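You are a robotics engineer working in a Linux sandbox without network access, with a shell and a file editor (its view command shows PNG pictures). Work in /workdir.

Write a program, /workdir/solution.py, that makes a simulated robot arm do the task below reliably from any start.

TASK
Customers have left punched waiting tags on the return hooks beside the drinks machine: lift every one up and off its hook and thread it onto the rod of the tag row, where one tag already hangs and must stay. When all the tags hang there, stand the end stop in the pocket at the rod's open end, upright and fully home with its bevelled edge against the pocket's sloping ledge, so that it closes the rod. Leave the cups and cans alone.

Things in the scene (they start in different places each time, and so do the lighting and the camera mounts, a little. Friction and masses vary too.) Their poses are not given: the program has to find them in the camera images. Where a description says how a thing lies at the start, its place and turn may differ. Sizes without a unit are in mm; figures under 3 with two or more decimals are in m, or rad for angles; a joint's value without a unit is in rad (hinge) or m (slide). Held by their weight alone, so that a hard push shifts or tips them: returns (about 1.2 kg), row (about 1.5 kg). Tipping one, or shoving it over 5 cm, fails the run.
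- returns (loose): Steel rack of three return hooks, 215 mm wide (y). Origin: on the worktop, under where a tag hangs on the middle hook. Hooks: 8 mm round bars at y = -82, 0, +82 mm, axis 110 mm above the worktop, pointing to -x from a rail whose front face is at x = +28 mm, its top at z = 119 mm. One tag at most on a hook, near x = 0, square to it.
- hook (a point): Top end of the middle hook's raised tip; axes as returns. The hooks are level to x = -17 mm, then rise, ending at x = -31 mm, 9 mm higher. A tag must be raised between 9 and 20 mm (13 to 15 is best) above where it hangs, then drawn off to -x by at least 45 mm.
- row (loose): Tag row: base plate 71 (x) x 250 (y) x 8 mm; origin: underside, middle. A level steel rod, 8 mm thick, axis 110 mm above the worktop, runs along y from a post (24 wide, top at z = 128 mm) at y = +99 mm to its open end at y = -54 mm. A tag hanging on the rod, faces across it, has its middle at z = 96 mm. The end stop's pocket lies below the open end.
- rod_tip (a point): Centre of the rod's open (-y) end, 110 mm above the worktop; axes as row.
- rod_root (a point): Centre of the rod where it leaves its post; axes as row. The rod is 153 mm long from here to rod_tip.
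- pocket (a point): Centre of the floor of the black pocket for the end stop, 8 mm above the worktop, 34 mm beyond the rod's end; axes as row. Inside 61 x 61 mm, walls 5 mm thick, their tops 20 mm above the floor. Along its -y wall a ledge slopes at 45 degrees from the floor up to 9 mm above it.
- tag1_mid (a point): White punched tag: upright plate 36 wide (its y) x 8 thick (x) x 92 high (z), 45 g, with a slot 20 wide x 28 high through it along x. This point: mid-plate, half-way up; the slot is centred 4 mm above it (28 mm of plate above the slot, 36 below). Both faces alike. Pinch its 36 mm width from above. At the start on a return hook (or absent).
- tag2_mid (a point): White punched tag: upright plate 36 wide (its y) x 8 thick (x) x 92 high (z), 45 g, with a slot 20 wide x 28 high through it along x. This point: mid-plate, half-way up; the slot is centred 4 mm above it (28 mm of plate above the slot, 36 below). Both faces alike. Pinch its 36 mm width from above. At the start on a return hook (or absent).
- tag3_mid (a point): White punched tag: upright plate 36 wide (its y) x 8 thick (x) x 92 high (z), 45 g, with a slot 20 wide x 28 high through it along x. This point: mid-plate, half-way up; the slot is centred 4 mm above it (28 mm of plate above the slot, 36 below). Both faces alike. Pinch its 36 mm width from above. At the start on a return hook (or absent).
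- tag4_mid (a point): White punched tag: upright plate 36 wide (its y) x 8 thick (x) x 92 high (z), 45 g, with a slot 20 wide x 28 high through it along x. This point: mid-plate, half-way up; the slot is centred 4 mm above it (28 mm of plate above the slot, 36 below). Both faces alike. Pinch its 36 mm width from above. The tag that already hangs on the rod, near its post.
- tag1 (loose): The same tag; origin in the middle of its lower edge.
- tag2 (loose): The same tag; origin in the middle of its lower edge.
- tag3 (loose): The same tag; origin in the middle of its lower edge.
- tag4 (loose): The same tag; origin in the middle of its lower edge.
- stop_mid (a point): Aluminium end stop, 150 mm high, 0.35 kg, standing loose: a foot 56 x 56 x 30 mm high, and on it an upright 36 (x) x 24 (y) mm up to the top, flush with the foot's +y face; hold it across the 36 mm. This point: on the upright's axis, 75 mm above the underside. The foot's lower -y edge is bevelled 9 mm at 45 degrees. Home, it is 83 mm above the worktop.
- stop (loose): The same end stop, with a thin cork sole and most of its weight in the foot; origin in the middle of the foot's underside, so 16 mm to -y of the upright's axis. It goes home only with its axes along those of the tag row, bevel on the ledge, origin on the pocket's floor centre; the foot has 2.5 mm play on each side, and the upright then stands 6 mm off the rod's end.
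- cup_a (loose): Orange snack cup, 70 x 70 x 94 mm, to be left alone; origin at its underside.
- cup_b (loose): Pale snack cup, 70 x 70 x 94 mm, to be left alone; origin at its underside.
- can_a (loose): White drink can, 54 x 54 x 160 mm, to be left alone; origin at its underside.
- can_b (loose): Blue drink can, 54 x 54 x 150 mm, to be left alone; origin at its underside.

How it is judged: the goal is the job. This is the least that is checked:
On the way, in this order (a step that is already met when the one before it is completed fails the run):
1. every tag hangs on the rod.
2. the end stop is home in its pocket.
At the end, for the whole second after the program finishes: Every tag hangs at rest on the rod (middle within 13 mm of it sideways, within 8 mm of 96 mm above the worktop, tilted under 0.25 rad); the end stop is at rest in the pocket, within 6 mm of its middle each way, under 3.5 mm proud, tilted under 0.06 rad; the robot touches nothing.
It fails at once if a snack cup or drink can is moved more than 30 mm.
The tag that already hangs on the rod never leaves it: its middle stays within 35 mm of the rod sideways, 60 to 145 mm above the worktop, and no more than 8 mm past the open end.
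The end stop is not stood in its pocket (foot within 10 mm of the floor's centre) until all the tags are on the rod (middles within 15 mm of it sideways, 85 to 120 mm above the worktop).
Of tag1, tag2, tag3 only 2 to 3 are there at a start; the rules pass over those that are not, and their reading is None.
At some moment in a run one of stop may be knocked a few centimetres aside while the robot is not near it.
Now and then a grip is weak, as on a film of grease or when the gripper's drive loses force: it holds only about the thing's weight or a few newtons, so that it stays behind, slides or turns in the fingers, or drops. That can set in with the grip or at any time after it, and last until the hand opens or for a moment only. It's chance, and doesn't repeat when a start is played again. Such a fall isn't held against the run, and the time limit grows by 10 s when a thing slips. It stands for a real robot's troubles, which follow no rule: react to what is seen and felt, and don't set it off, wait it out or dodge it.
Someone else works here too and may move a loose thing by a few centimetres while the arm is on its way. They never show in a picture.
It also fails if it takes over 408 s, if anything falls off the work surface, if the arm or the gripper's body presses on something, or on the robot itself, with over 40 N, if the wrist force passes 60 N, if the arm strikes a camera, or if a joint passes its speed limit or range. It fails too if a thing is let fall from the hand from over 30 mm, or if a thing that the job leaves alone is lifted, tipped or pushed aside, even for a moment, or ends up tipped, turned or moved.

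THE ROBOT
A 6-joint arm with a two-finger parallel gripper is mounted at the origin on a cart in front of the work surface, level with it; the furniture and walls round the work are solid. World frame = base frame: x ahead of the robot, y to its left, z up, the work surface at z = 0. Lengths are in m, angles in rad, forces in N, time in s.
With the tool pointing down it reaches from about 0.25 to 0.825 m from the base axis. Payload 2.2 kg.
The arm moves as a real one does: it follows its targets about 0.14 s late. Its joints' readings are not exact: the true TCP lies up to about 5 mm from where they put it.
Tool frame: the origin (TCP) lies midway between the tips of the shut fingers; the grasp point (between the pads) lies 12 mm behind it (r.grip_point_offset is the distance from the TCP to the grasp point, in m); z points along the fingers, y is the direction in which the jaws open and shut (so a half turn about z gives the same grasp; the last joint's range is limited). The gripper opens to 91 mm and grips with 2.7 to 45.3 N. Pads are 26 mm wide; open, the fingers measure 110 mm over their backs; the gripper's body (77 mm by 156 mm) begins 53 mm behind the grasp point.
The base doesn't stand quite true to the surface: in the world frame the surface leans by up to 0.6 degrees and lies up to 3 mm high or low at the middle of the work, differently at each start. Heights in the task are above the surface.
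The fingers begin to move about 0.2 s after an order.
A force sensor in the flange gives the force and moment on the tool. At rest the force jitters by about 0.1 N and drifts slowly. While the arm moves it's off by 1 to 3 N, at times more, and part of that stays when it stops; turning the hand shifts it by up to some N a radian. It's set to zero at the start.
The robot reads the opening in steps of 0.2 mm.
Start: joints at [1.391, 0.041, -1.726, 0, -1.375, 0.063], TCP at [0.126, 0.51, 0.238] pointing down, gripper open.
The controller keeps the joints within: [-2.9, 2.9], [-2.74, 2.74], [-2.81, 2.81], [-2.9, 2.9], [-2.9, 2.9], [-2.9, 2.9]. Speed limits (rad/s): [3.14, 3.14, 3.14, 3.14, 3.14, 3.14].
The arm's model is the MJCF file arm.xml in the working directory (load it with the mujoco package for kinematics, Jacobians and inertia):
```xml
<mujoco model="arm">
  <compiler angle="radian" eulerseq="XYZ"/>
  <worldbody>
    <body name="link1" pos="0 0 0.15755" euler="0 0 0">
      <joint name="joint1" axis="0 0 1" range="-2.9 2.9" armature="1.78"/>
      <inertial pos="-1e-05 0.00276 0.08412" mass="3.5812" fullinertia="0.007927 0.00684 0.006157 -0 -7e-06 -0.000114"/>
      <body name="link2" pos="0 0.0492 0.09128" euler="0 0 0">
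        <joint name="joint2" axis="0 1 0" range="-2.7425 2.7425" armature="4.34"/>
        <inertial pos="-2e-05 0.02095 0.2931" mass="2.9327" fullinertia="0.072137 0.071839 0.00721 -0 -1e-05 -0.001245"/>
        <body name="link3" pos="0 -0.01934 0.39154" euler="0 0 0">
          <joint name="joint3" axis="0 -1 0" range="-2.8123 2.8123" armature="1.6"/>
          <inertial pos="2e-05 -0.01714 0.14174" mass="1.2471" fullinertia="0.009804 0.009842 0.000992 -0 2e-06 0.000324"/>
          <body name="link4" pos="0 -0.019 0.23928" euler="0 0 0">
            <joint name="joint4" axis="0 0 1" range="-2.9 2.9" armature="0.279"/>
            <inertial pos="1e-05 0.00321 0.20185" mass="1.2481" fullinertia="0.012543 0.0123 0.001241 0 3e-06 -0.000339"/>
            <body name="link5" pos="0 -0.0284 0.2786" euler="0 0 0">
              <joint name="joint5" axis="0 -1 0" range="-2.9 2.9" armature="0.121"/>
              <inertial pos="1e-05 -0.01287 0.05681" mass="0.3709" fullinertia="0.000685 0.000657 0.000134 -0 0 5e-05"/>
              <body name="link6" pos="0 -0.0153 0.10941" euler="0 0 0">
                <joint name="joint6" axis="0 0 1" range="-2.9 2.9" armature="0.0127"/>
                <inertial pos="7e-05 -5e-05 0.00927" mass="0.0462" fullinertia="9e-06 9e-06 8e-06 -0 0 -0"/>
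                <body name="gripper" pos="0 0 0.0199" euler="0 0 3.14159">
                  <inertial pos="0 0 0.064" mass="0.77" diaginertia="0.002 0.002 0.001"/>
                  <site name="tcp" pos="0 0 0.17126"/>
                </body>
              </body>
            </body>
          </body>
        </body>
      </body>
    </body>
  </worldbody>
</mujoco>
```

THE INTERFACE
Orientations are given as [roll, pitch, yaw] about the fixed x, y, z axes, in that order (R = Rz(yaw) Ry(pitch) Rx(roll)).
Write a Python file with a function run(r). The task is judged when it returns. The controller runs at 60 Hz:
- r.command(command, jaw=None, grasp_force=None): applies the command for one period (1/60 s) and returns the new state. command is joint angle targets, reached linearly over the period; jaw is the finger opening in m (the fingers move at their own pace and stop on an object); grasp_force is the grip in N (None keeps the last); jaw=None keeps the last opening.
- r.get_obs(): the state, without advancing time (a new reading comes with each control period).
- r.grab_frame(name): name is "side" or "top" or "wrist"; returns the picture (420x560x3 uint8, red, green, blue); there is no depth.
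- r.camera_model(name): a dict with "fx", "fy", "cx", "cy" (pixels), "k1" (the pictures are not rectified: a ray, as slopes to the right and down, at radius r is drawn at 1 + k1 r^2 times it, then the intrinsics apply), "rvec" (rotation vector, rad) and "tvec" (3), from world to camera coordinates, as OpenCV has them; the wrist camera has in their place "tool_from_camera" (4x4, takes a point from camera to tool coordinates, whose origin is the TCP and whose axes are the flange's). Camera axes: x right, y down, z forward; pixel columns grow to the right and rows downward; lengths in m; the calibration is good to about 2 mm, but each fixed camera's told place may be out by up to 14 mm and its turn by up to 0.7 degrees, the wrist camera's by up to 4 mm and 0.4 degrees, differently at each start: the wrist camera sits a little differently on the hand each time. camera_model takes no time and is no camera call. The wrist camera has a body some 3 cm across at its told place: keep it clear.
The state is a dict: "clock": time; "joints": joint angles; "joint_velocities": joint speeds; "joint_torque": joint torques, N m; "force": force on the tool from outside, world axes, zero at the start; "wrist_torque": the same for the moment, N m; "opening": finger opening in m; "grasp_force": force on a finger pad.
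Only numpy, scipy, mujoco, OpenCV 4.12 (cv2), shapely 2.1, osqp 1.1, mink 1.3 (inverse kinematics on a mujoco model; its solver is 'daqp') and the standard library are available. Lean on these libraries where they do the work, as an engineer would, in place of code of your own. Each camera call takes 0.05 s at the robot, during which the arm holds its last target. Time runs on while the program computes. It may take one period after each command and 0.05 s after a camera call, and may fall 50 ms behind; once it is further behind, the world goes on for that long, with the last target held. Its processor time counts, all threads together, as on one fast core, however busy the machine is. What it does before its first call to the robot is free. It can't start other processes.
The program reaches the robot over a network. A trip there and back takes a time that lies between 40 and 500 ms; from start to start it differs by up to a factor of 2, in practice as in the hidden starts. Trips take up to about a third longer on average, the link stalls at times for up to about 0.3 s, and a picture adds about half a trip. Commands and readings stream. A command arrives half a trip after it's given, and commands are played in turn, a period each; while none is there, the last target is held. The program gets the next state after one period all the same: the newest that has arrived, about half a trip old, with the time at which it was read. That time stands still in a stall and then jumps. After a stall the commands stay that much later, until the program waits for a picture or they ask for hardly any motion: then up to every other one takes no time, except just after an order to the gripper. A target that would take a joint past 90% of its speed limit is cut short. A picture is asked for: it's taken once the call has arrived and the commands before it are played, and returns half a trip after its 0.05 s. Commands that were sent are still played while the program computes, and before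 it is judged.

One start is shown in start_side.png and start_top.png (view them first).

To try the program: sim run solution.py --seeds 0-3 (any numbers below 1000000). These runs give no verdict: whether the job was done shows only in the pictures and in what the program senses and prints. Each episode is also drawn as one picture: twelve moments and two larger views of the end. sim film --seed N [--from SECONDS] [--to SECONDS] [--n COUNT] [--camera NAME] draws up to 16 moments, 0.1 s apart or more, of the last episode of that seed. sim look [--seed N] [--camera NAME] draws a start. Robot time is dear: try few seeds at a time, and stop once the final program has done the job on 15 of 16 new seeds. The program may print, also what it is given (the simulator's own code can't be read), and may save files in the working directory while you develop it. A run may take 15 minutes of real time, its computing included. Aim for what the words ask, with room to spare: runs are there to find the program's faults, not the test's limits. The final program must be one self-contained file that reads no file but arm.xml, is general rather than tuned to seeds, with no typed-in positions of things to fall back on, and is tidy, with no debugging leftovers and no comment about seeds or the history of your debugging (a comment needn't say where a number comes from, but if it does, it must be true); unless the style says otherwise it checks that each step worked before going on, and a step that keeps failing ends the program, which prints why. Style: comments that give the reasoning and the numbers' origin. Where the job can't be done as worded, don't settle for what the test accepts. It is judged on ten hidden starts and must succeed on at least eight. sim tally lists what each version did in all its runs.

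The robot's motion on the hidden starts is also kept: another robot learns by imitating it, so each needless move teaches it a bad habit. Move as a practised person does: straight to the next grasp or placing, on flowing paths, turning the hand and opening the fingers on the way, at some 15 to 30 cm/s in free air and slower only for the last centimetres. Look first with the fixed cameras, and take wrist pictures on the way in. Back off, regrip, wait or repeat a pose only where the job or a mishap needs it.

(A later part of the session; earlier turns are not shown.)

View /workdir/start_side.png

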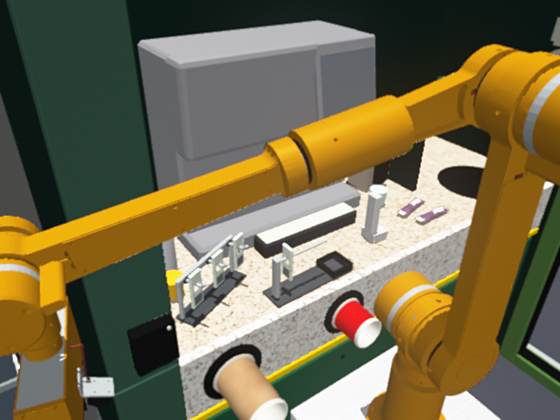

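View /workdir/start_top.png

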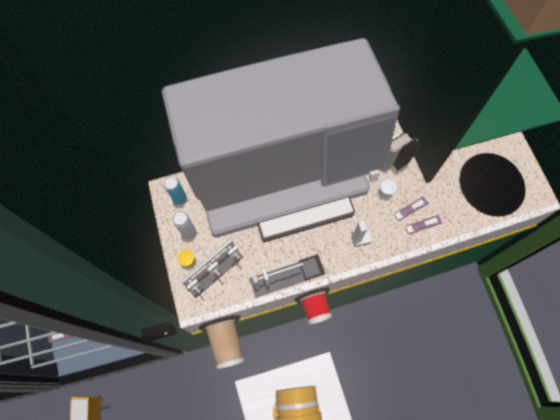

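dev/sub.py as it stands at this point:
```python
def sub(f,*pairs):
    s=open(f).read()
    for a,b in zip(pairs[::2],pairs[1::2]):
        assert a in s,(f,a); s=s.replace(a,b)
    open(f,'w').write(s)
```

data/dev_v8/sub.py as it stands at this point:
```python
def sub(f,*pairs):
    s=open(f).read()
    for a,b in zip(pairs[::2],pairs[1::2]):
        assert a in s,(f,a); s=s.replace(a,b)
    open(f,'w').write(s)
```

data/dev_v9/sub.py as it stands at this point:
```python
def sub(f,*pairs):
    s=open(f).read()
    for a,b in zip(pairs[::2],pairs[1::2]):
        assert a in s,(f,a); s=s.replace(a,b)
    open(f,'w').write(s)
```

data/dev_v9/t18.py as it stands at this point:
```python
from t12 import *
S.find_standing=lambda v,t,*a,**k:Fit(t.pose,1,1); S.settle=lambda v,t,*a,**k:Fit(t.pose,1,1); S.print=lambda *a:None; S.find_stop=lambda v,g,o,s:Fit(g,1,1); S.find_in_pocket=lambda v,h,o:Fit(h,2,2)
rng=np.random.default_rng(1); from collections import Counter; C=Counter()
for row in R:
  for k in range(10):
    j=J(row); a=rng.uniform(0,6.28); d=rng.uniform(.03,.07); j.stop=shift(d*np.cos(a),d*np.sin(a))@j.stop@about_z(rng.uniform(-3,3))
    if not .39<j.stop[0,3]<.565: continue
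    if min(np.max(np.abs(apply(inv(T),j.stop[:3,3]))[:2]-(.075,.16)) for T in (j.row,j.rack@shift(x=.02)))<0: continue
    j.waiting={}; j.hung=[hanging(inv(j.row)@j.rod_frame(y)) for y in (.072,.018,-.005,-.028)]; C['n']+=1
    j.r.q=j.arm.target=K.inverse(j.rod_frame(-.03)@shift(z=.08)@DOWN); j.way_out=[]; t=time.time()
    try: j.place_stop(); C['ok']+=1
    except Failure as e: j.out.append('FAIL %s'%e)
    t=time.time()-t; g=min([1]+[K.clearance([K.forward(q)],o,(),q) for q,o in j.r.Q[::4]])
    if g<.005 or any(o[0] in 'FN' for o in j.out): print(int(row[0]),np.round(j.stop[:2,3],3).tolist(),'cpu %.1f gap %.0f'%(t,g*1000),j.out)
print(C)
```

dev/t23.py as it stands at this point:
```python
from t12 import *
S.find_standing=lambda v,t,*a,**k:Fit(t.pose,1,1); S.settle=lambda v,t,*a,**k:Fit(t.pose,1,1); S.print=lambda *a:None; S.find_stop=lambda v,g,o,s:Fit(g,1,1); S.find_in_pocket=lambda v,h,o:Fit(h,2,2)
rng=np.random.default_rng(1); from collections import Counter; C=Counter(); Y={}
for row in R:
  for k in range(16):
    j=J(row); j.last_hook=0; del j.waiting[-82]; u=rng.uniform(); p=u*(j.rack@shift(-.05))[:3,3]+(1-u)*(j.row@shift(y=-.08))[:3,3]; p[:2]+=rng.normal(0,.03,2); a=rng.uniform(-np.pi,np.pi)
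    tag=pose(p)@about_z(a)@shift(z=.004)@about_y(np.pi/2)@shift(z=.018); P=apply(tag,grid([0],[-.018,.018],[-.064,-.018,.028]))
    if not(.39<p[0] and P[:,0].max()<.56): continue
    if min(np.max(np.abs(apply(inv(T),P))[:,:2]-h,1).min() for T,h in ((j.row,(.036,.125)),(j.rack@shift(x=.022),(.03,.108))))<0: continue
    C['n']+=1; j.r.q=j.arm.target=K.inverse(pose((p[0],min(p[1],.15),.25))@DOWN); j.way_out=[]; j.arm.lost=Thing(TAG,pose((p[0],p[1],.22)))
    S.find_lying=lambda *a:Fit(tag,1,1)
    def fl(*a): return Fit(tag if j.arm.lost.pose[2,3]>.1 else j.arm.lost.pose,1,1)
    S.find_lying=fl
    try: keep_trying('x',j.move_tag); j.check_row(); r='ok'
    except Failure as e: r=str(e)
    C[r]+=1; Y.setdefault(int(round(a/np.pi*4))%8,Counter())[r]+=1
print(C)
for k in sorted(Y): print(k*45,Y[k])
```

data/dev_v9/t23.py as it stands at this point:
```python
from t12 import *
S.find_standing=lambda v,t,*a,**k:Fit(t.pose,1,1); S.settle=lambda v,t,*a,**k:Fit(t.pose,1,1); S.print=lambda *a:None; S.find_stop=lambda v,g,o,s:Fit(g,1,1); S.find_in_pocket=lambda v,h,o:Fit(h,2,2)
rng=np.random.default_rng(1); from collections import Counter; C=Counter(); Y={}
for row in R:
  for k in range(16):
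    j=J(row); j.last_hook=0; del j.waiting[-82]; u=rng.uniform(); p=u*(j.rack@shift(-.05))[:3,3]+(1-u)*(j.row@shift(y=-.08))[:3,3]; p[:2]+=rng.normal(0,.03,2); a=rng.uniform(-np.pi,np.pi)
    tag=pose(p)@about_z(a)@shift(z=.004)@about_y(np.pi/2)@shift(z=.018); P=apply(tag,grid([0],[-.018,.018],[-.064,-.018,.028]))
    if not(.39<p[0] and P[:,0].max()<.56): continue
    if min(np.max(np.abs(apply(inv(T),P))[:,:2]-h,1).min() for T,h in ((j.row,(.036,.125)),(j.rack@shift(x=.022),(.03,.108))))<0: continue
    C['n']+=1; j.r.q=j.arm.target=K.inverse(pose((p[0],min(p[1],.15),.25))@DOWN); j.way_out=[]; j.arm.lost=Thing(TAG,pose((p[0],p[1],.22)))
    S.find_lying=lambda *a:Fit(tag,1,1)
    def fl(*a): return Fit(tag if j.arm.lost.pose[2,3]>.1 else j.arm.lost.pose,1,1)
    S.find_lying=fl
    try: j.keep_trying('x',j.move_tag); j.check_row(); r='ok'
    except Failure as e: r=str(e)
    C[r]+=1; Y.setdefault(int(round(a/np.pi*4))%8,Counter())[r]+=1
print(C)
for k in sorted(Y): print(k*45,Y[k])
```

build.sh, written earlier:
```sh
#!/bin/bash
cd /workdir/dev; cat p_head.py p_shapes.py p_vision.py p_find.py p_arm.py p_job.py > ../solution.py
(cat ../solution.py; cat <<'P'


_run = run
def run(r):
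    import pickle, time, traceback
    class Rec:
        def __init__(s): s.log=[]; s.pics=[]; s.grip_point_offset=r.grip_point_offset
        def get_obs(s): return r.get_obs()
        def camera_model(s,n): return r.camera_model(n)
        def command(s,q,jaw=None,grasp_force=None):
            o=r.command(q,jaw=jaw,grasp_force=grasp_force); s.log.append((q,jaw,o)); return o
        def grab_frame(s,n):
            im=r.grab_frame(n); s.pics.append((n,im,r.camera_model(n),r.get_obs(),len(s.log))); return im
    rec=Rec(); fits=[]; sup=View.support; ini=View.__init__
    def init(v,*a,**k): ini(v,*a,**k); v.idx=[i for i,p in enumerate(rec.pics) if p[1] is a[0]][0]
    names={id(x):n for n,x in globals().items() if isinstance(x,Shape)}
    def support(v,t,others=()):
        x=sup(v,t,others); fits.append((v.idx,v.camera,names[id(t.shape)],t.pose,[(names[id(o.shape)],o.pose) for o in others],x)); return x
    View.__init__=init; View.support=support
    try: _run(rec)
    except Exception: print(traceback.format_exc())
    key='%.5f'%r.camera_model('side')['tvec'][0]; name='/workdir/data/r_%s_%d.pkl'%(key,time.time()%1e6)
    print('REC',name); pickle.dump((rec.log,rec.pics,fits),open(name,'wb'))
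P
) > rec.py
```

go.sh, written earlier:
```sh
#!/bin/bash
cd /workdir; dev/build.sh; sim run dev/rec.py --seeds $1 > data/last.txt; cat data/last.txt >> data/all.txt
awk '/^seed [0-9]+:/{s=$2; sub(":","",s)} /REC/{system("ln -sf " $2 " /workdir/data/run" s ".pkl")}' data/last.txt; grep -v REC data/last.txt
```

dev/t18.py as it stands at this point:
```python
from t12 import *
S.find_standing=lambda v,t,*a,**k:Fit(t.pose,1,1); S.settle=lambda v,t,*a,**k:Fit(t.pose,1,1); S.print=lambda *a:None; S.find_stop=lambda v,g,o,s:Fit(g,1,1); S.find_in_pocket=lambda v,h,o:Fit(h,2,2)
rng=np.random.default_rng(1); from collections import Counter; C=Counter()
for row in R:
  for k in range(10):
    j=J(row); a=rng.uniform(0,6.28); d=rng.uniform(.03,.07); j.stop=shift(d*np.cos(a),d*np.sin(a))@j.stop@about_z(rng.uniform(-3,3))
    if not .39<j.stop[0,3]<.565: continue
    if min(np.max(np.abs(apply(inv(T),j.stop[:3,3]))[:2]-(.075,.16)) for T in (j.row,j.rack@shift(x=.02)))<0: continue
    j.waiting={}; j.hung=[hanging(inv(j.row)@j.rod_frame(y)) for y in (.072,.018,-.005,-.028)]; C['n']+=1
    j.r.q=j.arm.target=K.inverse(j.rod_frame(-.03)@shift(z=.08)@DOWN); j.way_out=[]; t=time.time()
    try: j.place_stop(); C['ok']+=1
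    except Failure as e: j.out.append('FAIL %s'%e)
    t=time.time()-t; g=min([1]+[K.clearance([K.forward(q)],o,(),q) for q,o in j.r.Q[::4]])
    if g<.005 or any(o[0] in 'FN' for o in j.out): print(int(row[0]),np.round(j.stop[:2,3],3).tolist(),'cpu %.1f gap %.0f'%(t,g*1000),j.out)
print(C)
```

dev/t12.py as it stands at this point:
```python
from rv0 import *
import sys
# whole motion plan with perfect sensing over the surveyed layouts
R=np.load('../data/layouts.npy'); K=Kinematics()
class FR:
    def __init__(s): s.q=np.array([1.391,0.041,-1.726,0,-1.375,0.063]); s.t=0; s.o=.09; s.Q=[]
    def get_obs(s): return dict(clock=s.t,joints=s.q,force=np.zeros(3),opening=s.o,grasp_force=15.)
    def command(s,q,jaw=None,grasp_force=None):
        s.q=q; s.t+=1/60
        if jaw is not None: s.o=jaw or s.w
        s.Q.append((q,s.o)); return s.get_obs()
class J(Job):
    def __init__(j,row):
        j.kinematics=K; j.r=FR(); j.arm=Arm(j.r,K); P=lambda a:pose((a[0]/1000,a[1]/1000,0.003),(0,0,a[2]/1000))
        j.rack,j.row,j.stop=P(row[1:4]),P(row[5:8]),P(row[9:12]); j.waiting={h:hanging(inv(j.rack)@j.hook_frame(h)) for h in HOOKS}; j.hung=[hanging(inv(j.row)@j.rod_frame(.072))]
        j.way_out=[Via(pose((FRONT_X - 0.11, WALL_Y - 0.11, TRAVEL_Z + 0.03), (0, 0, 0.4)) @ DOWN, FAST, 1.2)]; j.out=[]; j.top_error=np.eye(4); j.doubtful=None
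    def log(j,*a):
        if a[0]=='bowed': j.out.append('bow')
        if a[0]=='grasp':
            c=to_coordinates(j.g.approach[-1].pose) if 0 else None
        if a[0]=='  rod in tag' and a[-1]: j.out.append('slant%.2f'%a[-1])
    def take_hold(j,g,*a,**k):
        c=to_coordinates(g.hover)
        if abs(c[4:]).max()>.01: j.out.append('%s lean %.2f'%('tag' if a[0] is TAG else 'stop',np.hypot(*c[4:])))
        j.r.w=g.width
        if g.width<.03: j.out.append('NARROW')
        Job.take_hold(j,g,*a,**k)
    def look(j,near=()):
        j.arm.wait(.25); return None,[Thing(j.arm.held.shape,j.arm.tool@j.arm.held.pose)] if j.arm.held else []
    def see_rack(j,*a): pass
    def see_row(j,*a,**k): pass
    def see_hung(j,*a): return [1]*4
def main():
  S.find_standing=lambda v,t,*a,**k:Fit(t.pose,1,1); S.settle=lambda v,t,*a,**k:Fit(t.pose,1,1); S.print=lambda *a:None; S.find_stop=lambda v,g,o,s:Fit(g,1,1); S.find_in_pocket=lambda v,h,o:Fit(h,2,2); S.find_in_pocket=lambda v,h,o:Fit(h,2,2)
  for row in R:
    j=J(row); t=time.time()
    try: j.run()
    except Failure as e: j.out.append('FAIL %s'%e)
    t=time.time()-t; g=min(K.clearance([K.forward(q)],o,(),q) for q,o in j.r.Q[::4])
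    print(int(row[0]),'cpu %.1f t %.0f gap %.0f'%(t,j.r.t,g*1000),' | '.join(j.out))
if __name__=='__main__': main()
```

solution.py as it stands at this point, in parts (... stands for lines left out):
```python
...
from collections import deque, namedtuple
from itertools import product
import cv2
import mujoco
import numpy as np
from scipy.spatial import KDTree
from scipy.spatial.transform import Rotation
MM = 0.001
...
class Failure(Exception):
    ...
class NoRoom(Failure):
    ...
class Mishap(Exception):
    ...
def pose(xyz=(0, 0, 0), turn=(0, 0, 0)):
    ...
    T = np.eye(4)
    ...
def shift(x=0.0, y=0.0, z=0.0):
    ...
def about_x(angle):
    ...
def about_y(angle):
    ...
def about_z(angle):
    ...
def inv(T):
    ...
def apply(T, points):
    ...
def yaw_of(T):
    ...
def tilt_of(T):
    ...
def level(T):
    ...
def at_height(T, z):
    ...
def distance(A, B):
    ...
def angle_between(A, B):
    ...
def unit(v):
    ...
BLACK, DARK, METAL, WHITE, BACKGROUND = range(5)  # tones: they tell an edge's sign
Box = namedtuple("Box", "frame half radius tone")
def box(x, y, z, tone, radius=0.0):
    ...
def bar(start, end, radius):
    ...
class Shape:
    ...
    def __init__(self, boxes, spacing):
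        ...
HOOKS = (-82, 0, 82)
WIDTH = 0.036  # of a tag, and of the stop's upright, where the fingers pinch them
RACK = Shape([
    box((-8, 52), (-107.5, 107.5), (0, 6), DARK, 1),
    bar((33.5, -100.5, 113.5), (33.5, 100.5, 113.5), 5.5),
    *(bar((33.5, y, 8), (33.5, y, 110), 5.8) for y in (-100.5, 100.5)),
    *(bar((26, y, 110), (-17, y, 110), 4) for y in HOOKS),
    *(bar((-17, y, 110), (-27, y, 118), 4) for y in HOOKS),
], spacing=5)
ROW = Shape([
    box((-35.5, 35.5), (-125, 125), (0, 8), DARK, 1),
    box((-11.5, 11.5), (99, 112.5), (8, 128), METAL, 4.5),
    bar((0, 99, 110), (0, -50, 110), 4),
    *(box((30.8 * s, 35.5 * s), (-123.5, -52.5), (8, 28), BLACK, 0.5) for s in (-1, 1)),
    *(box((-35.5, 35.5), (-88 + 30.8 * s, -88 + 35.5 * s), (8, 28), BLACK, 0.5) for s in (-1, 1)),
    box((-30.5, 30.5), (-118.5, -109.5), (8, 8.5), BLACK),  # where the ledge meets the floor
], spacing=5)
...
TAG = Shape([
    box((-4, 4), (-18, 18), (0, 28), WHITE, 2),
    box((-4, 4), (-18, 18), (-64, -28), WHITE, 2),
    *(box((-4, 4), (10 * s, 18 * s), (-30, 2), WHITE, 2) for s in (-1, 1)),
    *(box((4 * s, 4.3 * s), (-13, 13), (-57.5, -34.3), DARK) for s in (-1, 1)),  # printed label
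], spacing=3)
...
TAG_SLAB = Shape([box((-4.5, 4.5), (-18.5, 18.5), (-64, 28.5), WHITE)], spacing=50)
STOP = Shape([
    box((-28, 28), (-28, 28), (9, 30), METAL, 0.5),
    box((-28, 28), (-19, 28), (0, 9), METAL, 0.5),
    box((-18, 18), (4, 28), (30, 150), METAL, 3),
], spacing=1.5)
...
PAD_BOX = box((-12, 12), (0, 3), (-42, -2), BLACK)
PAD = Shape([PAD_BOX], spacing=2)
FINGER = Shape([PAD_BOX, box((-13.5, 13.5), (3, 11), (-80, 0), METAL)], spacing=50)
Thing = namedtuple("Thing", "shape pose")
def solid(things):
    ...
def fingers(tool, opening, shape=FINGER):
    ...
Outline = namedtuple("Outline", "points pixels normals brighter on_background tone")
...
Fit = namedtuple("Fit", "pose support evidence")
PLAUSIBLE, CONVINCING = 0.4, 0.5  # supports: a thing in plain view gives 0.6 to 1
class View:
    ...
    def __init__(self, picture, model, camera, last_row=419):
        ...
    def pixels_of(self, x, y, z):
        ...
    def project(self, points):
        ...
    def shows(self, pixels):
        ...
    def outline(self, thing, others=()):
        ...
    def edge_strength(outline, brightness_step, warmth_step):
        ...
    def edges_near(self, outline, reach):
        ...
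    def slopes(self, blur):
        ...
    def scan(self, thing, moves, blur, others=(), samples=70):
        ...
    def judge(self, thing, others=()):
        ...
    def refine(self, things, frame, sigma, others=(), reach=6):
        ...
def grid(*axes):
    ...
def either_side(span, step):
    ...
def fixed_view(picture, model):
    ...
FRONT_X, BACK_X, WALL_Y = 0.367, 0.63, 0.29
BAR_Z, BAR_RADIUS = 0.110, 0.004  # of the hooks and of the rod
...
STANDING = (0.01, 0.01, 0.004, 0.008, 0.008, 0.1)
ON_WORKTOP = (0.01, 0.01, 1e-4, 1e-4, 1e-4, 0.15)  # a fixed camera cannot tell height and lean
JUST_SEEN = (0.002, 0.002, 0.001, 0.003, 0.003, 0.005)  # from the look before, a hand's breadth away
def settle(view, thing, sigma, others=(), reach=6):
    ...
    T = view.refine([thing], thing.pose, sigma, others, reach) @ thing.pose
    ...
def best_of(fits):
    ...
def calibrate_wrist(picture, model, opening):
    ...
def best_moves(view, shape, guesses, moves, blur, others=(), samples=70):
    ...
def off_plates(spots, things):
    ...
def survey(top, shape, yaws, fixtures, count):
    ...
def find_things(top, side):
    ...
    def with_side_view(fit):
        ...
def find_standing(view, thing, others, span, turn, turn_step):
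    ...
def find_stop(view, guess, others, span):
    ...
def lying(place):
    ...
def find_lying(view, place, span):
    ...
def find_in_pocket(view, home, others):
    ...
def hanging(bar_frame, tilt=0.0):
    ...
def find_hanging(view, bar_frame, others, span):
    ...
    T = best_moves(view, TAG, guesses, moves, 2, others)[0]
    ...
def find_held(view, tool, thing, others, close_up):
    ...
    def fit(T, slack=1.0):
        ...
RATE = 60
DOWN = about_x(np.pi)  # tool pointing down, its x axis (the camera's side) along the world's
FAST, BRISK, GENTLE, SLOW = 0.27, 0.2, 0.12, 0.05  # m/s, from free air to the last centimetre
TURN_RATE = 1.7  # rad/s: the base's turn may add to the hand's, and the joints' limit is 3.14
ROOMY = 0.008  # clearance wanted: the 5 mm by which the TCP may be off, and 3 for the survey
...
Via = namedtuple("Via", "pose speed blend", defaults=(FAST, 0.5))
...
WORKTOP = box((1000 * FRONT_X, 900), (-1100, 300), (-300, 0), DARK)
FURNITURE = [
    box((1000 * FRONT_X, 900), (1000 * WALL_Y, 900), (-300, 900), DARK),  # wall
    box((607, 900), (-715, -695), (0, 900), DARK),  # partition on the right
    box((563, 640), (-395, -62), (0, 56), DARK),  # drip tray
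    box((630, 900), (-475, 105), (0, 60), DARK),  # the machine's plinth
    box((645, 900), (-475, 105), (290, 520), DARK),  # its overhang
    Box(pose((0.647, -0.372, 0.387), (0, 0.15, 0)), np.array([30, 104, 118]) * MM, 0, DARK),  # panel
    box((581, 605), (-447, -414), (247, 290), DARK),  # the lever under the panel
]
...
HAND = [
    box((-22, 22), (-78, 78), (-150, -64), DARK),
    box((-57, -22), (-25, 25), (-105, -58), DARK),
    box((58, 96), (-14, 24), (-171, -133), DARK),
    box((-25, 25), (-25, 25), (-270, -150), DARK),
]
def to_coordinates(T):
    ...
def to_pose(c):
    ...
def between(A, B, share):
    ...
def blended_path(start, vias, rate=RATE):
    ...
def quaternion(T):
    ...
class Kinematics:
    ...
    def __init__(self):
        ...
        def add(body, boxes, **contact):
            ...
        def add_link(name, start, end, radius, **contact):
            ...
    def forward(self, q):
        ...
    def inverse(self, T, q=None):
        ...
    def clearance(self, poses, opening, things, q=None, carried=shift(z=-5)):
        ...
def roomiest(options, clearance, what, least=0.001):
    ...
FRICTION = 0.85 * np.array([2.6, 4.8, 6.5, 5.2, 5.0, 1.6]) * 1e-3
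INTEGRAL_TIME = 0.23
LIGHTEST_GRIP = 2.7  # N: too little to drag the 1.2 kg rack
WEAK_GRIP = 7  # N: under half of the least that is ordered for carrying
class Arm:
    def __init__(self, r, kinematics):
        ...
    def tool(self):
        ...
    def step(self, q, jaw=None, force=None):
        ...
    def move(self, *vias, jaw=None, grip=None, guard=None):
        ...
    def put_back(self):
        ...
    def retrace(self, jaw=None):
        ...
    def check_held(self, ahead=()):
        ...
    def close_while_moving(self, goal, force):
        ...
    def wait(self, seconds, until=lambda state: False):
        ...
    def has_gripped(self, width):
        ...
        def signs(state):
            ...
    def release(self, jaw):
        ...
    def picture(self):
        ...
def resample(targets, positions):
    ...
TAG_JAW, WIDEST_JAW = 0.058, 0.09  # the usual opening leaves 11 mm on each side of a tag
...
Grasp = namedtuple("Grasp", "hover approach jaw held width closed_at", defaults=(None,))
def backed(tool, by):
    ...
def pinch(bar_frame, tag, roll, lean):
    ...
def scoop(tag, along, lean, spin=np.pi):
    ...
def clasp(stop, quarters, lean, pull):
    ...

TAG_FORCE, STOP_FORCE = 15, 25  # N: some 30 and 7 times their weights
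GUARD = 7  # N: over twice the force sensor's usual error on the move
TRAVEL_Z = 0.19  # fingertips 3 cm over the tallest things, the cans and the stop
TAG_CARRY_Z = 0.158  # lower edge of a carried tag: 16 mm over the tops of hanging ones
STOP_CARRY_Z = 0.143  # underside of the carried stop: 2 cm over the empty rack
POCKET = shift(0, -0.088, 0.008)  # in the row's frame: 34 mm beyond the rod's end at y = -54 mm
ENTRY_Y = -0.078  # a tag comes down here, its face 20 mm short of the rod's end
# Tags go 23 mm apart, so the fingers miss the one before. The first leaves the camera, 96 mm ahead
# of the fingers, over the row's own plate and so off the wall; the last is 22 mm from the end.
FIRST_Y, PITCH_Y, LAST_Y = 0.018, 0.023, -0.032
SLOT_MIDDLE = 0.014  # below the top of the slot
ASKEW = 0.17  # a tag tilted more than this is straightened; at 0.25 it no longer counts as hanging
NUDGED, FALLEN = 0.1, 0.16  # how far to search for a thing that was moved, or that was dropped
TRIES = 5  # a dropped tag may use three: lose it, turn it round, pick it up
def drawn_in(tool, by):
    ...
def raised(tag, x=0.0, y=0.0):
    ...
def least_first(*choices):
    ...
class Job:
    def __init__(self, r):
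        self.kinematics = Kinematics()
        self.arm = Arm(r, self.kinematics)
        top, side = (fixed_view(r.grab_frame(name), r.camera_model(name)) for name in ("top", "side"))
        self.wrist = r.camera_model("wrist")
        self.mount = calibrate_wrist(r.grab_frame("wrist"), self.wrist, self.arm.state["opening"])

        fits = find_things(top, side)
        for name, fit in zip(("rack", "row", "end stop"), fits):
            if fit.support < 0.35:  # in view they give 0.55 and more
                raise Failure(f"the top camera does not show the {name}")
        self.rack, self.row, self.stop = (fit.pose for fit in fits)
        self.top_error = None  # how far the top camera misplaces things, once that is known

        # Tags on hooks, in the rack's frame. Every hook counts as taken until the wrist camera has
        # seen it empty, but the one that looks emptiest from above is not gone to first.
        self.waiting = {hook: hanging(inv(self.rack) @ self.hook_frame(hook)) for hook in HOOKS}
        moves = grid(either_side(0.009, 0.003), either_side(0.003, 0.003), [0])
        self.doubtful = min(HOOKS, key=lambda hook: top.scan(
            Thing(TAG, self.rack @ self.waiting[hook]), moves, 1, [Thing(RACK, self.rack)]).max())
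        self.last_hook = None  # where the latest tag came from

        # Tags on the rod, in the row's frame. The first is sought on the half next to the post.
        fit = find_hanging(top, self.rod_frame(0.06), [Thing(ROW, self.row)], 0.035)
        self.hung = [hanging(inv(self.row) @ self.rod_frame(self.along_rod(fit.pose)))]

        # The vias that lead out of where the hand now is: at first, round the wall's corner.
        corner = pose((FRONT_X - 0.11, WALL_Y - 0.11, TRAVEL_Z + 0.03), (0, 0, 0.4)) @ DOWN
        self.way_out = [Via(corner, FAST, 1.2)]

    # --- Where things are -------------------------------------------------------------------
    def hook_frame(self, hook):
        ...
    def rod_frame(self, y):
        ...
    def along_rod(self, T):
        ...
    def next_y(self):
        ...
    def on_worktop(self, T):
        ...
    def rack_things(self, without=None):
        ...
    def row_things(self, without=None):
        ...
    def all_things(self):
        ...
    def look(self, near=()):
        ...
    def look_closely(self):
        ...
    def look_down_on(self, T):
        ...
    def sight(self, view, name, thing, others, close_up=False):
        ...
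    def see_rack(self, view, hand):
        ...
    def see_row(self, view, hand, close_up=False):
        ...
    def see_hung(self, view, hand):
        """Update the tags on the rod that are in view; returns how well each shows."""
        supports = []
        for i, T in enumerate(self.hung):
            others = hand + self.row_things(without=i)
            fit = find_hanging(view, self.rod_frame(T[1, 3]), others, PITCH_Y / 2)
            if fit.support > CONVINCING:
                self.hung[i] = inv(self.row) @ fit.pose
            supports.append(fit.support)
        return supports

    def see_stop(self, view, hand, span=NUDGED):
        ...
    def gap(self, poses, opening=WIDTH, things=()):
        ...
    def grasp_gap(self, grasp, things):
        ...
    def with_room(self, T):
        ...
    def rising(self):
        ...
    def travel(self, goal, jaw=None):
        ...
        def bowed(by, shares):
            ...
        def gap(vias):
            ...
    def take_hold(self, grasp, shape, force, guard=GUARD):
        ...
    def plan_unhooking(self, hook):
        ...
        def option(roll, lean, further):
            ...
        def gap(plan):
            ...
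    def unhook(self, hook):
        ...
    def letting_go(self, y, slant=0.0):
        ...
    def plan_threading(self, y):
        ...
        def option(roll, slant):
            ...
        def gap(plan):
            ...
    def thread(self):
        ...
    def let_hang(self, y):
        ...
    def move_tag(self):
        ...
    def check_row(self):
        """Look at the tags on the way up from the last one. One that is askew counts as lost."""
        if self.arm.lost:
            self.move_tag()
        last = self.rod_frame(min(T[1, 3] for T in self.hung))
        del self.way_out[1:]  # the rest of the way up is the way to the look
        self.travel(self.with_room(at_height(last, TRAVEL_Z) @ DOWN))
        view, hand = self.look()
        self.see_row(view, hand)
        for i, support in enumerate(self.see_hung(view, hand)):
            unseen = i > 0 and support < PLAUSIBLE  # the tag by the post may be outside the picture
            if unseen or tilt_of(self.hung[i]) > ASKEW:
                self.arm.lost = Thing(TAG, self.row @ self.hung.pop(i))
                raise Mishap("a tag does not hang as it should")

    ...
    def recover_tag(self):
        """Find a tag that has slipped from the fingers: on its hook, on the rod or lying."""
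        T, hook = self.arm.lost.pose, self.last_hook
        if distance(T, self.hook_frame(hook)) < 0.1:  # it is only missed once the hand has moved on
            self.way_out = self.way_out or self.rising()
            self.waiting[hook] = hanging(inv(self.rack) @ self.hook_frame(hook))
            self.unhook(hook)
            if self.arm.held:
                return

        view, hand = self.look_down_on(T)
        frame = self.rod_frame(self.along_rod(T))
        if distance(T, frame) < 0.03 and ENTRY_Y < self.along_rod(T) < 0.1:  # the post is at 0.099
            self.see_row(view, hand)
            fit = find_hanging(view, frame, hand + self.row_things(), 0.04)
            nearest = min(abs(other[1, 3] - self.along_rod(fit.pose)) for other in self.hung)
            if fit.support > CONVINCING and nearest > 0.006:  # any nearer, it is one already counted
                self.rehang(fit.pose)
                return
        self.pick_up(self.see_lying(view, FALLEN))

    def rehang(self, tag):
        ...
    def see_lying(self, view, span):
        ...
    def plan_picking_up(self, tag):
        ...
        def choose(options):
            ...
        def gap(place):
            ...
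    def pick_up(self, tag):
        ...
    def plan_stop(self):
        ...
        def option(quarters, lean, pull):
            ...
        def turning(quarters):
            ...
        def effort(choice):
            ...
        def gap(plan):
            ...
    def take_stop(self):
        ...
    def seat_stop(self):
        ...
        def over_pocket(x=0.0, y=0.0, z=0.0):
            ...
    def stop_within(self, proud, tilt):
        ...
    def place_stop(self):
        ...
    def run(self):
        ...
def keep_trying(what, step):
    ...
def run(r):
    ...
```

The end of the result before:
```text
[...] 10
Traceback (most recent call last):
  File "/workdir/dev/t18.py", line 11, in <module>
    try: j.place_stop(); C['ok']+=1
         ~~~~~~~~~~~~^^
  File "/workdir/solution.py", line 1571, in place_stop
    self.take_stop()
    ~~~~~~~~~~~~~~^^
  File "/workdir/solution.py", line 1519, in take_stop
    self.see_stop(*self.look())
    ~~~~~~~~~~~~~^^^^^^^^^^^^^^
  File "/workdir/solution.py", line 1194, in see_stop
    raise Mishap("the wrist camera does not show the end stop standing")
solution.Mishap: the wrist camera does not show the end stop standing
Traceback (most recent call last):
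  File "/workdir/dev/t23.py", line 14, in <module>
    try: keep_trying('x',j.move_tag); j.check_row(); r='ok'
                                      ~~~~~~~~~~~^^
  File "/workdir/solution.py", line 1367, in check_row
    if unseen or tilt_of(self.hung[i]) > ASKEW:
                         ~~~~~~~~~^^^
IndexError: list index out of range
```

```bash
cd /workdir/dev; python3 - <<'E'
from sub import sub
sub('p_job.py','''        # Tags on the rod, in the row's frame. The first is sought on the half next to the post.
        fit = find_hanging(top, self.rod_frame(0.06), [Thing(ROW, self.row)], 0.035)
        self.hung = [hanging(inv(self.row) @ self.rod_frame(self.along_rod(fit.pose)))]
''','''        # Tags on the rod, in the row's frame. The one near the post is too small in the top picture,
        # so the wrist camera seeks it on the rod's last third.
        self.hung = [hanging(inv(self.row) @ self.rod_frame(POST_Y - 0.03))]
''','others, PITCH_Y / 2)','others, PITCH_Y / 2 if i else 0.022)','''ENTRY_Y = -0.078  # a tag''','''POST_Y = 0.099
ENTRY_Y = -0.078  # a tag''','< 0.1:  # the post is at 0.099','< POST_Y:','''            if unseen or tilt_of(self.hung[i]) > ASKEW:''','''            if unseen or (support > CONVINCING and tilt_of(self.hung[i]) > ASKEW):''')
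for f in ('t12.py','t18.py','t23.py'):
    s=open(f).read().replace('Fit(g,1,1)','Fit(g,1,20)').replace('Fit(h,2,2)','Fit(h,1,30)').replace('return [1]*4','return [1]*len(j.hung)'); open(f,'w').write(s)
E
./build.sh; python3 t12.py | grep -E "FAIL|gap [^8]"; python3 t18.py | tail -1; python3 t23.py | head -1;  awk 'length>104{print FNR": "$0}' ../solution.py; ./go.sh 200,201,202,203 | grep -vE "^ +[0-9.]+ +(row|rack|rod in|grasp)" | cut -c1-170
```

```text
115 cpu 0.2 t 34 gap 7 
Counter({'n': 415, 'ok': 413})
Counter({'n': 148, 'ok': 113, 'no room to pick up the dropped tag': 26, 'no room to lay the dropped tag down again': 7, 'no room to thread a tag': 2})
466:         scores.append([top.scan(Thing(shape, pose(middle, (0, 0, yaw))), spots[-1] - middle, 1.5, samples=50)
494:     stops = survey(top, STOP, np.arange(12) * np.pi / 6, [Thing(ROW, row.pose), Thing(RACK, rack.pose)], 5)
502:     moves = moves[(np.linalg.norm(moves, axis=1) < span) & off_plates(moves + thing.pose[:3, 3], others)]
504:                    for T in best_moves(view, thing.shape, guesses, moves, 2.5, others)[:len(guesses) // 3])
578:         guesses = [pivot @ about_y(angle) @ inv(pivot) @ thing.pose for angle in either_side(0.84, 0.07)]
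579:         slipped = best_of(map(fit, [thing.pose, *best_moves(view, thing.shape, guesses, moves, 3, others)[:4]]))
850:             if guard and np.linalg.norm(np.median([s["force"] for s in readings], axis=0) - rest) > guard:
1276:             return min(self.grasp_gap(grasp, things), self.gap([via.pose for via in away], WIDTH, things))
1404:                          lambda grasp: self.grasp_gap(grasp, self.row_things()), "reach a tag on the rod")
1544:         arm.move(Via(over_pocket(z=0.024), 0.03, 0.2), Via(over_pocket(z=0.001), 0.04), guard=GUARD + 3.4)
seed 200: ran (39.77 s, 1.82 s of it while the program computed)
  peaks (forces smoothed over 0.04 s; joint_speed as a share of its limit): {'wrist_N': 4.87, 'joint_speed': 0.59}
  printed:
    4.6   hook -82 [-0.2 -0.  -0.5 -3.3 -4.1  6.8] 0.74
    4.6   hook 0 [ 4.9 -0.1 -0.2 -1.3 -2.2 13.4] 0.72
    9.2   held [-1.6 -0.  -1.7 -0.3 -4.1  1.4] 0.84 15.0 0.0358 [-0.2 -0.6 -0.6]
    9.2   hung 0 [  47.9    5.4   -1.7 -322.7   15.2   17.9] 0.17
    11.5   held [ 0.  -0.   0.2 -0.1 -1.  -0.1] 0.83 15.0 0.0358 [-0.4 -0.1 -0.4]
    11.5   error 0.1 1.7
    14.3   hook -82 [ 13.9  -7.9  -2.4 337.   13.5  10.2] 0.18
    14.3   hook 0 [ 5.   0.  -0.5  1.2 -4.6  0.9] 0.78
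    14.3   hook 82 [  11.3    6.9   -1.5 -271.7   -9.3   -4.1] 0.17
    19.5   held [-0.3 -0.1 -0.8 -1.5 -6.8  0.8] 0.83 15.0 0.0358 [-0.2  0.4 -1.2]
    19.5   hung 0 [51.4 -0.8 -0.1 98.1  6.8 -2. ] 0.17
    19.5   hung 1 [18.  -0.2  0.1 -3.9 -7.4  5.6] 0.72
    21.6   held [-0.1  0.   0.1 -0.   0.4  0. ] 0.87 15.0 0.0358 [-0.3  0.1 -0.4]
    21.6   error -1.2 0.5
    23.7   hung 0 [77.3 -0.1 -0.  -0.1 -4.9 -3.9] 0.86
    23.7   hung 1 [17.5 -0.1  0.2 -1.3 -3.8 -3.8] 0.77
    23.7   hung 2 [-4.7  0.2  0.1 -6.8 -2.2 -4.2] 0.85
    26.3 stop [  513.3  -438.9     4.1     0.     -0.  -2434. ] [  509.3  -437.3     2.7     5.9     7.4 -2422.7] 0.91 15.8
    31.4   held [-0.1 -0.6  1.4 -7.1  1.8  5.4] 0.63 25.0 0.036 [ 0.1  0.7 -4.1]
    33.0   held [-0.3  4.3 -0.7 59.6  2.1 -0.8] 0.88 25.0 0.036 [-0.6  0.3 -3.8]
    33.0   stop in pocket [-0.6  4.  27.2 59.5  3.4 -0.7]
    34.6   held [ 0.   0.   0.1  0.4 -0.1  0. ] 0.86 25.0 0.036 [-0.4  3.4 -2.7]
    34.6   stop in pocket [ 0.1  1.1  1.   2.1  0.4 -0.8]
    36.2 stop [ 432.4 -286.5   10.5   -2.7  -16.3  -45.3] [ 431.5 -291.5   21.2 -140.3  -12.6  -52.8] 0.89 14.2
    36.2   stop at rest [  -0.2   -4.4   11.3 -135.3    0.4   -7. ]
    While trying to stand the end stop in its pocket: the end stop is not fully home
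    37.9 stop [ 432.4 -286.5    1.5    0.     0.   -45.3] [ 432.7 -287.7   13.    -6.5  -18.3  -52.2] 0.77 11.3
    Done: 3 tags hang on the rod, tilted by at most 0.01 rad; the end stop is 3.1 mm proud and tilted by 0.003 rad.
seed 201: ran (48.03 s, 1.5 s of it while the program computed)
  peaks (forces smoothed over 0.04 s; joint_speed as a share of its limit): {'wrist_N': 4.12, 'joint_speed': 0.69}
  printed:
    4.4   hook -82 [ -2.7  -0.2  -0.2  -4.1   2.2 -20.2] 0.74
    4.4   hook 0 [-5.1 -0.  -0.6  0.1  3.2 -3.5] 0.84
    4.4   hook 82 [ 5.5  0.2  0.2 -4.8 -5.5  0.7] 0.8
    9.5   held [-0.8 -0.1 -1.2 -1.5 -3.4  0.6] 0.85 15.0 0.0358 [ 0.2  0.9 -0. ]
    9.5   hung 0 [70.5  0.   0.  -2.5 -1.1  4.2] 0.51
    11.8   held [ 0.1 -0.   0.1 -0.1 -0.4 -0.1] 0.71 15.0 0.0358 [0.1 0.7 0.9]
    11.8   error -1.1 1.6
    15.1   hook -82 [-2.8  0.  -0.6 -1.2  5.2  6. ] 0.8
    15.1   hook 0 [  13.9    6.9   -2.1 -345.8   12.2   11.1] 0.15
    19.8   held [-0.6 -0.1 -1.2 -0.6 -8.6  0.8] 0.85 15.0 0.0358 [-0.   1.   0.5]
    19.8   hung 0 [70.3 -0.2 -0.1  3.6 -3.6 -1.7] 0.56
    19.8   hung 1 [19.1 -0.7  0.   0.1 -9.  -1.2] 0.64
    22.0   held [-0.  -0.   0.  -0.   0.4  0.1] 0.87 15.0 0.0358 [0.6 0.5 0.5]
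    22.0   error -1.5 0.5
    25.6   hook 0 [   9.6    4.8   -1.8 -360.4    9.4   24.9] 0.3
    25.6   hook 82 [  5.7   0.4   0.6   5.1  -3.  -22.6] 0.8
    31.7   held [-1.1 -0.2 -1.1 -2.1 -3.3 -0.9] 0.86 15.0 0.0358 [ 0.2  0.9 -0.2]
    31.7   hung 0 [70.4 -0.1 -0.   0.1 -3.1 -1. ] 0.51
    31.7   hung 1 [19.2 -0.7  0.  -0.5 -9.5 -2.8] 0.65
    31.7   hung 2 [-4.2 -0.  -0.  -0.1  7.8 10.4] 0.85
    33.6   held [-0.1  0.   0.2  0.  -0.3 -0. ] 0.74 15.0 0.0358 [-0.1  0.2  0.3]
    33.6   error -0.9 1.8
    35.4   hung 0 [70.3 -0.1  0.  -1.6 -2.2 -3.9] 0.48
    35.4   hung 1 [18.6 -0.2  0.2  9.5 -0.9  0.8] 0.6
    35.4   hung 2 [-4.1  0.   0.3 -3.5 -1.2 -2.9] 0.83
    35.4   hung 3 [-29.4  -0.7   0.4  45.1  -3.   -0.8] 0.8
    37.4 stop [ 465.8 -418.3    2.9   -0.    -0.  -777.8] [ 468.9 -425.4   -3.7   -0.9   -9.2 -742.9] 0.96 20.1
    41.5   held [-0.4  0.7  1.4 11.2  4.7  1.2] 0.86 24.9 0.036 [ 0.1  0.6 -2.5]
    43.1   held [ 0.   0.1  0.2  0.4  0.  -0.2] 0.97 24.9 0.036 [ 0.5  1.  -2.1]
    43.1   stop in pocket [ 0.  -0.  28.   0.7  0.4  1.4]
    44.6   held [ 0.  -0.   0.1 -0.2  0.  -0.1] 0.98 24.9 0.036 [ 0.4  1.1 -1.8]
    44.6   stop in pocket [ 0.1  0.3  1.1 -0.6  0.6  0.1]
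    46.4 stop [ 434.  -247.9    6.8    1.9  -12.8   18.1] [ 434.5 -247.     6.1    6.   -13.4   18.2] 0.93 15.8
    46.4   stop at rest [ 0.2  1.1  0.3  3.2 -0.2 -0.1]
    Done: 4 tags hang on the rod, tilted by at most 0.05 rad; the end stop is 0.3 mm proud and tilted by 0.003 rad.
seed 202: ran (48.59 s, 1.52 s of it while the program computed)
  peaks (forces smoothed over 0.04 s; joint_speed as a share of its limit): {'wrist_N': 5.29, 'joint_speed': 0.61}; upsets: ['stop knocked at 22.6 s']
  printed:
    4.7   hook -82 [ 0.1 -0.2 -0.4 -3.4  8.   1.5] 0.86
    4.7   hook 0 [-1.1 -0.1 -0.1  3.3  4.1  1.2] 0.88
    9.6   held [-1.1 -0.1 -1.2 -1.  -4.7  1.1] 0.87 15.0 0.0358 [-1.   0.7 -1.4]
    9.6   hung 0 [76.  -0.1  0.  -1.   2.7 -0.4] 0.86
    12.0   held [ 0.1 -0.   0.2 -0.1 -0.2 -0.1] 0.88 15.0 0.0358 [-1.3  0.2 -0. ]
    12.0   error 0.1 1.5
    15.2   hook -82 [ 13.4  -6.3  -1.1 224.    1.3  -4.9] 0.14
    15.2   hook 0 [-0.9  0.  -0.3 -2.3 -4.   1.1] 0.81
    15.2   hook 82 [  5.3   0.2   0.4  -6.8  -4.6 -16.2] 0.81
    20.4   held [-0.7 -0.1 -1.1 -0.1 -6.5  1.5] 0.87 15.0 0.0358 [-1.   0.1 -0.7]
    20.4   hung 0 [75.9 -0.  -0.  -1.7  0.5 -2.5] 0.82
    20.4   hung 1 [17.1 -0.2  0.2 -6.2 -2.2  6.6] 0.75
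    22.8   held [-0.1  0.   0.1 -0.  -0.1 -0.1] 0.94 15.0 0.0358 [-1.1  0.5  0.2]
    22.8   error -0.2 1.1
    26.2   hook 0 [  10.9    8.    -2.3 -347.3    2.4  -45.4] 0.18
    26.2   hook 82 [  5.4   0.1   0.4  -0.6  -0.5 -15.7] 0.78
    32.5   held [-0.7 -0.7 -0.8 -4.7  4.1  3.5] 0.83 14.9 0.036 [-1.2  0.4 -0.4]
    32.5   hung 0 [76.2 -0.   0.1 -1.5  3.4 -0.1] 0.79
    32.5   hung 1 [17.3 -0.1  0.2 -8.7 -1.   5.9] 0.76
    32.5   hung 2 [-5.3 -0.3  0.1  3.4 -3.1  0.6] 0.82
    34.6   held [-0.1  0.1  0.4  0.  -0.8 -0.1] 0.86 14.9 0.036 [-1.2  0.2  2.4]
    34.6   error -0.3 1.8
    36.3   hung 0 [76.3  0.1  0.3 -0.6  6.2  4.5] 0.72
    36.3   hung 1 [17.5  0.1  0.3 -5.3  0.7 -7.5] 0.77
    36.3   hung 2 [-5.  -0.3  0.2 10.4 -0.5 -1.9] 0.87
    36.3   hung 3 [-28.7  -0.3   0.5  31.9  -0.1  -0.8] 0.87
    38.0 stop [ 440.  -440.4    2.8    0.    -0.   375.9] [ 390.3 -441.1   -1.8    2.3   23.2  242.6] 0.86 16.5
    42.0   held [-0.1  0.5  2.9  5.2  1.5  0.4] 0.96 25.0 0.036 [-0.6 -0.1 -3. ]
    43.7   held [-0.   0.1  0.3  0.8  0.1 -0.3] 0.96 25.0 0.036 [-0.6  0.1 -3.2]
    43.7   stop in pocket [ 0.7 -0.4 28.1  1.  -0.1 -0.4]
    45.2   held [-0.  -0.   0.2 -0.1  0.1 -0.4] 0.97 25.0 0.036 [-0.8  0.3 -3.2]
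    45.2   stop in pocket [ 0.   0.1  1.2 -0.   0.4 -0.7]
    46.9 stop [ 482.  -321.7    8.8    0.3   -6.8  137.6] [ 482.2 -320.8    9.    -1.2   -7.5  132.5] 0.91 15.4
    46.9   stop at rest [ 0.2  0.9  1.4 -1.8 -0.5 -5.6]
    Done: 4 tags hang on the rod, tilted by at most 0.03 rad; the end stop is 1.4 mm proud and tilted by 0.002 rad.
seed 203: ran (51.58 s, 1.68 s of it while the program computed)
  peaks (forces smoothed over 0.04 s; joint_speed as a share of its limit): {'wrist_N': 5.77, 'joint_speed': 0.72}; upsets: ['stop was moved 23 mm at 11.7 s', 'stop knock
  printed:
    5.2   hook -82 [-4.9 -0.2 -0.1 -4.8  5.7 -8.4] 0.77
    5.2   hook 0 [ 4.1 -0.1 -0.4  1.   2.4 -0.7] 0.74
    5.2   hook 82 [ 4.6 -0.1 -0.1  6.1  3.7 12.8] 0.78
    10.5   held [-1.4 -0.1 -0.9 -0.6 -1.1 -0.1] 0.9 15.0 0.0358 [-0.6 -0.1 -1.3]
    10.5   hung 0 [76.1  0.   0.  -0.8 -1.  -3.8] 0.51
    13.1   held [ 0.2 -0.   0.2 -0.1 -0.7 -0.1] 0.73 15.0 0.0358 [-0.8 -0.4  0.1]
    13.1   error -0.5 1.8
    16.4   hook -82 [-4.8 -0.1 -0.4 -1.2  3.1 -3.3] 0.85
    16.4   hook 0 [  12.7    5.9   -1.5 -272.3   -7.     4.7] 0.13
    21.7   held [ 0.8 -0.1  0.3  0.7 -6.4  1.1] 0.84 15.0 0.0358 [-0.8 -0.3 -0.5]
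    21.7   hung 0 [  66.7    5.6   -1.7 -350.5   -4.3   -5.3] 0.24
    21.7   hung 1 [16.8 -0.6  0.1 14.3 -4.9  0.3] 0.79
    24.0   held [-0.  0.  0.  0.  0.  0.] 0.85 15.0 0.0358 [-0.  -0.1 -0.6]
    24.0   error -0.1 0.8
    27.5   hook 0 [ 11.   -7.6  -2.1 324.8 -11.5   2.4] 0.14
    27.5   hook 82 [ 4.9  0.  -0.4  1.  -3.3 -2.8] 0.79
    33.0   held [-0.5 -0.1 -0.4  0.6  2.2  0. ] 0.76 15.0 0.0358 [-0.5  0.2 -0.1]
    33.0   hung 0 [  66.4    5.6   -1.7 -351.9   -3.4   -2.1] 0.24
    33.0   hung 1 [16.9 -0.7  0.1 15.9 -4.8 -0.5] 0.74
    33.0   hung 2 [-5.2  0.   0.  47.   5.6 -1.7] 0.9
    35.1   held [-0.2  0.   0.1  0.   0.1 -0. ] 0.79 15.0 0.0358 [-0.4 -0.3 -0.6]
    35.1   error 0.4 1.8
    37.0   hung 0 [76.   0.1  0.1 -0.2  2.5  2.7] 0.57
    37.0   hung 1 [16.7 -0.5  0.1 27.7 -0.5  1.9] 0.73
    37.0   hung 2 [-5.1 -0.3  0.2  7.3 -1.5 -2.6] 0.6
    37.0   hung 3 [-29.9   0.4   0.2 -15.1  -0.7  -2. ] 0.82
    39.2 stop [ 439.9 -408.5    4.8   -0.     0.  1710.3] [ 458.8 -349.2    1.   -24.6   -1.6 1717.2] 0.78 16.3
    44.2   held [-0.1 -0.5  4.1 -0.8  0.2 -2.8] 0.77 25.0 0.036 [ 2.1  1.8 -3.8]
    46.2   held [-0.  -0.1  0.2 -0.8  0.1 -0.4] 0.97 25.0 0.036 [ 2.2  2.2 -2.6]
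    46.2   stop in pocket [-2.1 -0.7 28.  -1.4 -0.1 -0.7]
    47.9   held [-0.   0.1  0.1  0.5  0.1 -0.3] 0.97 25.0 0.036 [ 2.3  1.9 -3.3]
    47.9   stop in pocket [ 0.5 -0.2  1.1 -0.1  0.1  0.4]
    49.7 stop [ 476.9 -280.6   13.5    0.7  -11.4  -16.8] [ 476.4 -281.1   14.   -21.7   -6.8  -18. ] 0.87 15.5
    49.7   stop at rest [  0.   -0.9   1.5 -22.6   4.1   1.4]
    Done: 4 tags hang on the rod, tilted by at most 0.03 rad; the end stop is 1.5 mm proud and tilted by 0.023 rad.
seed 200 drawn, picture: /workdir/pics/film_49_200.png
seed 201 drawn, picture: /workdir/pics/film_49_201.png
seed 202 drawn, picture: /workdir/pics/film_49_202.png
seed 203 drawn, picture: /workdir/pics/film_49_203.png
4 run
```

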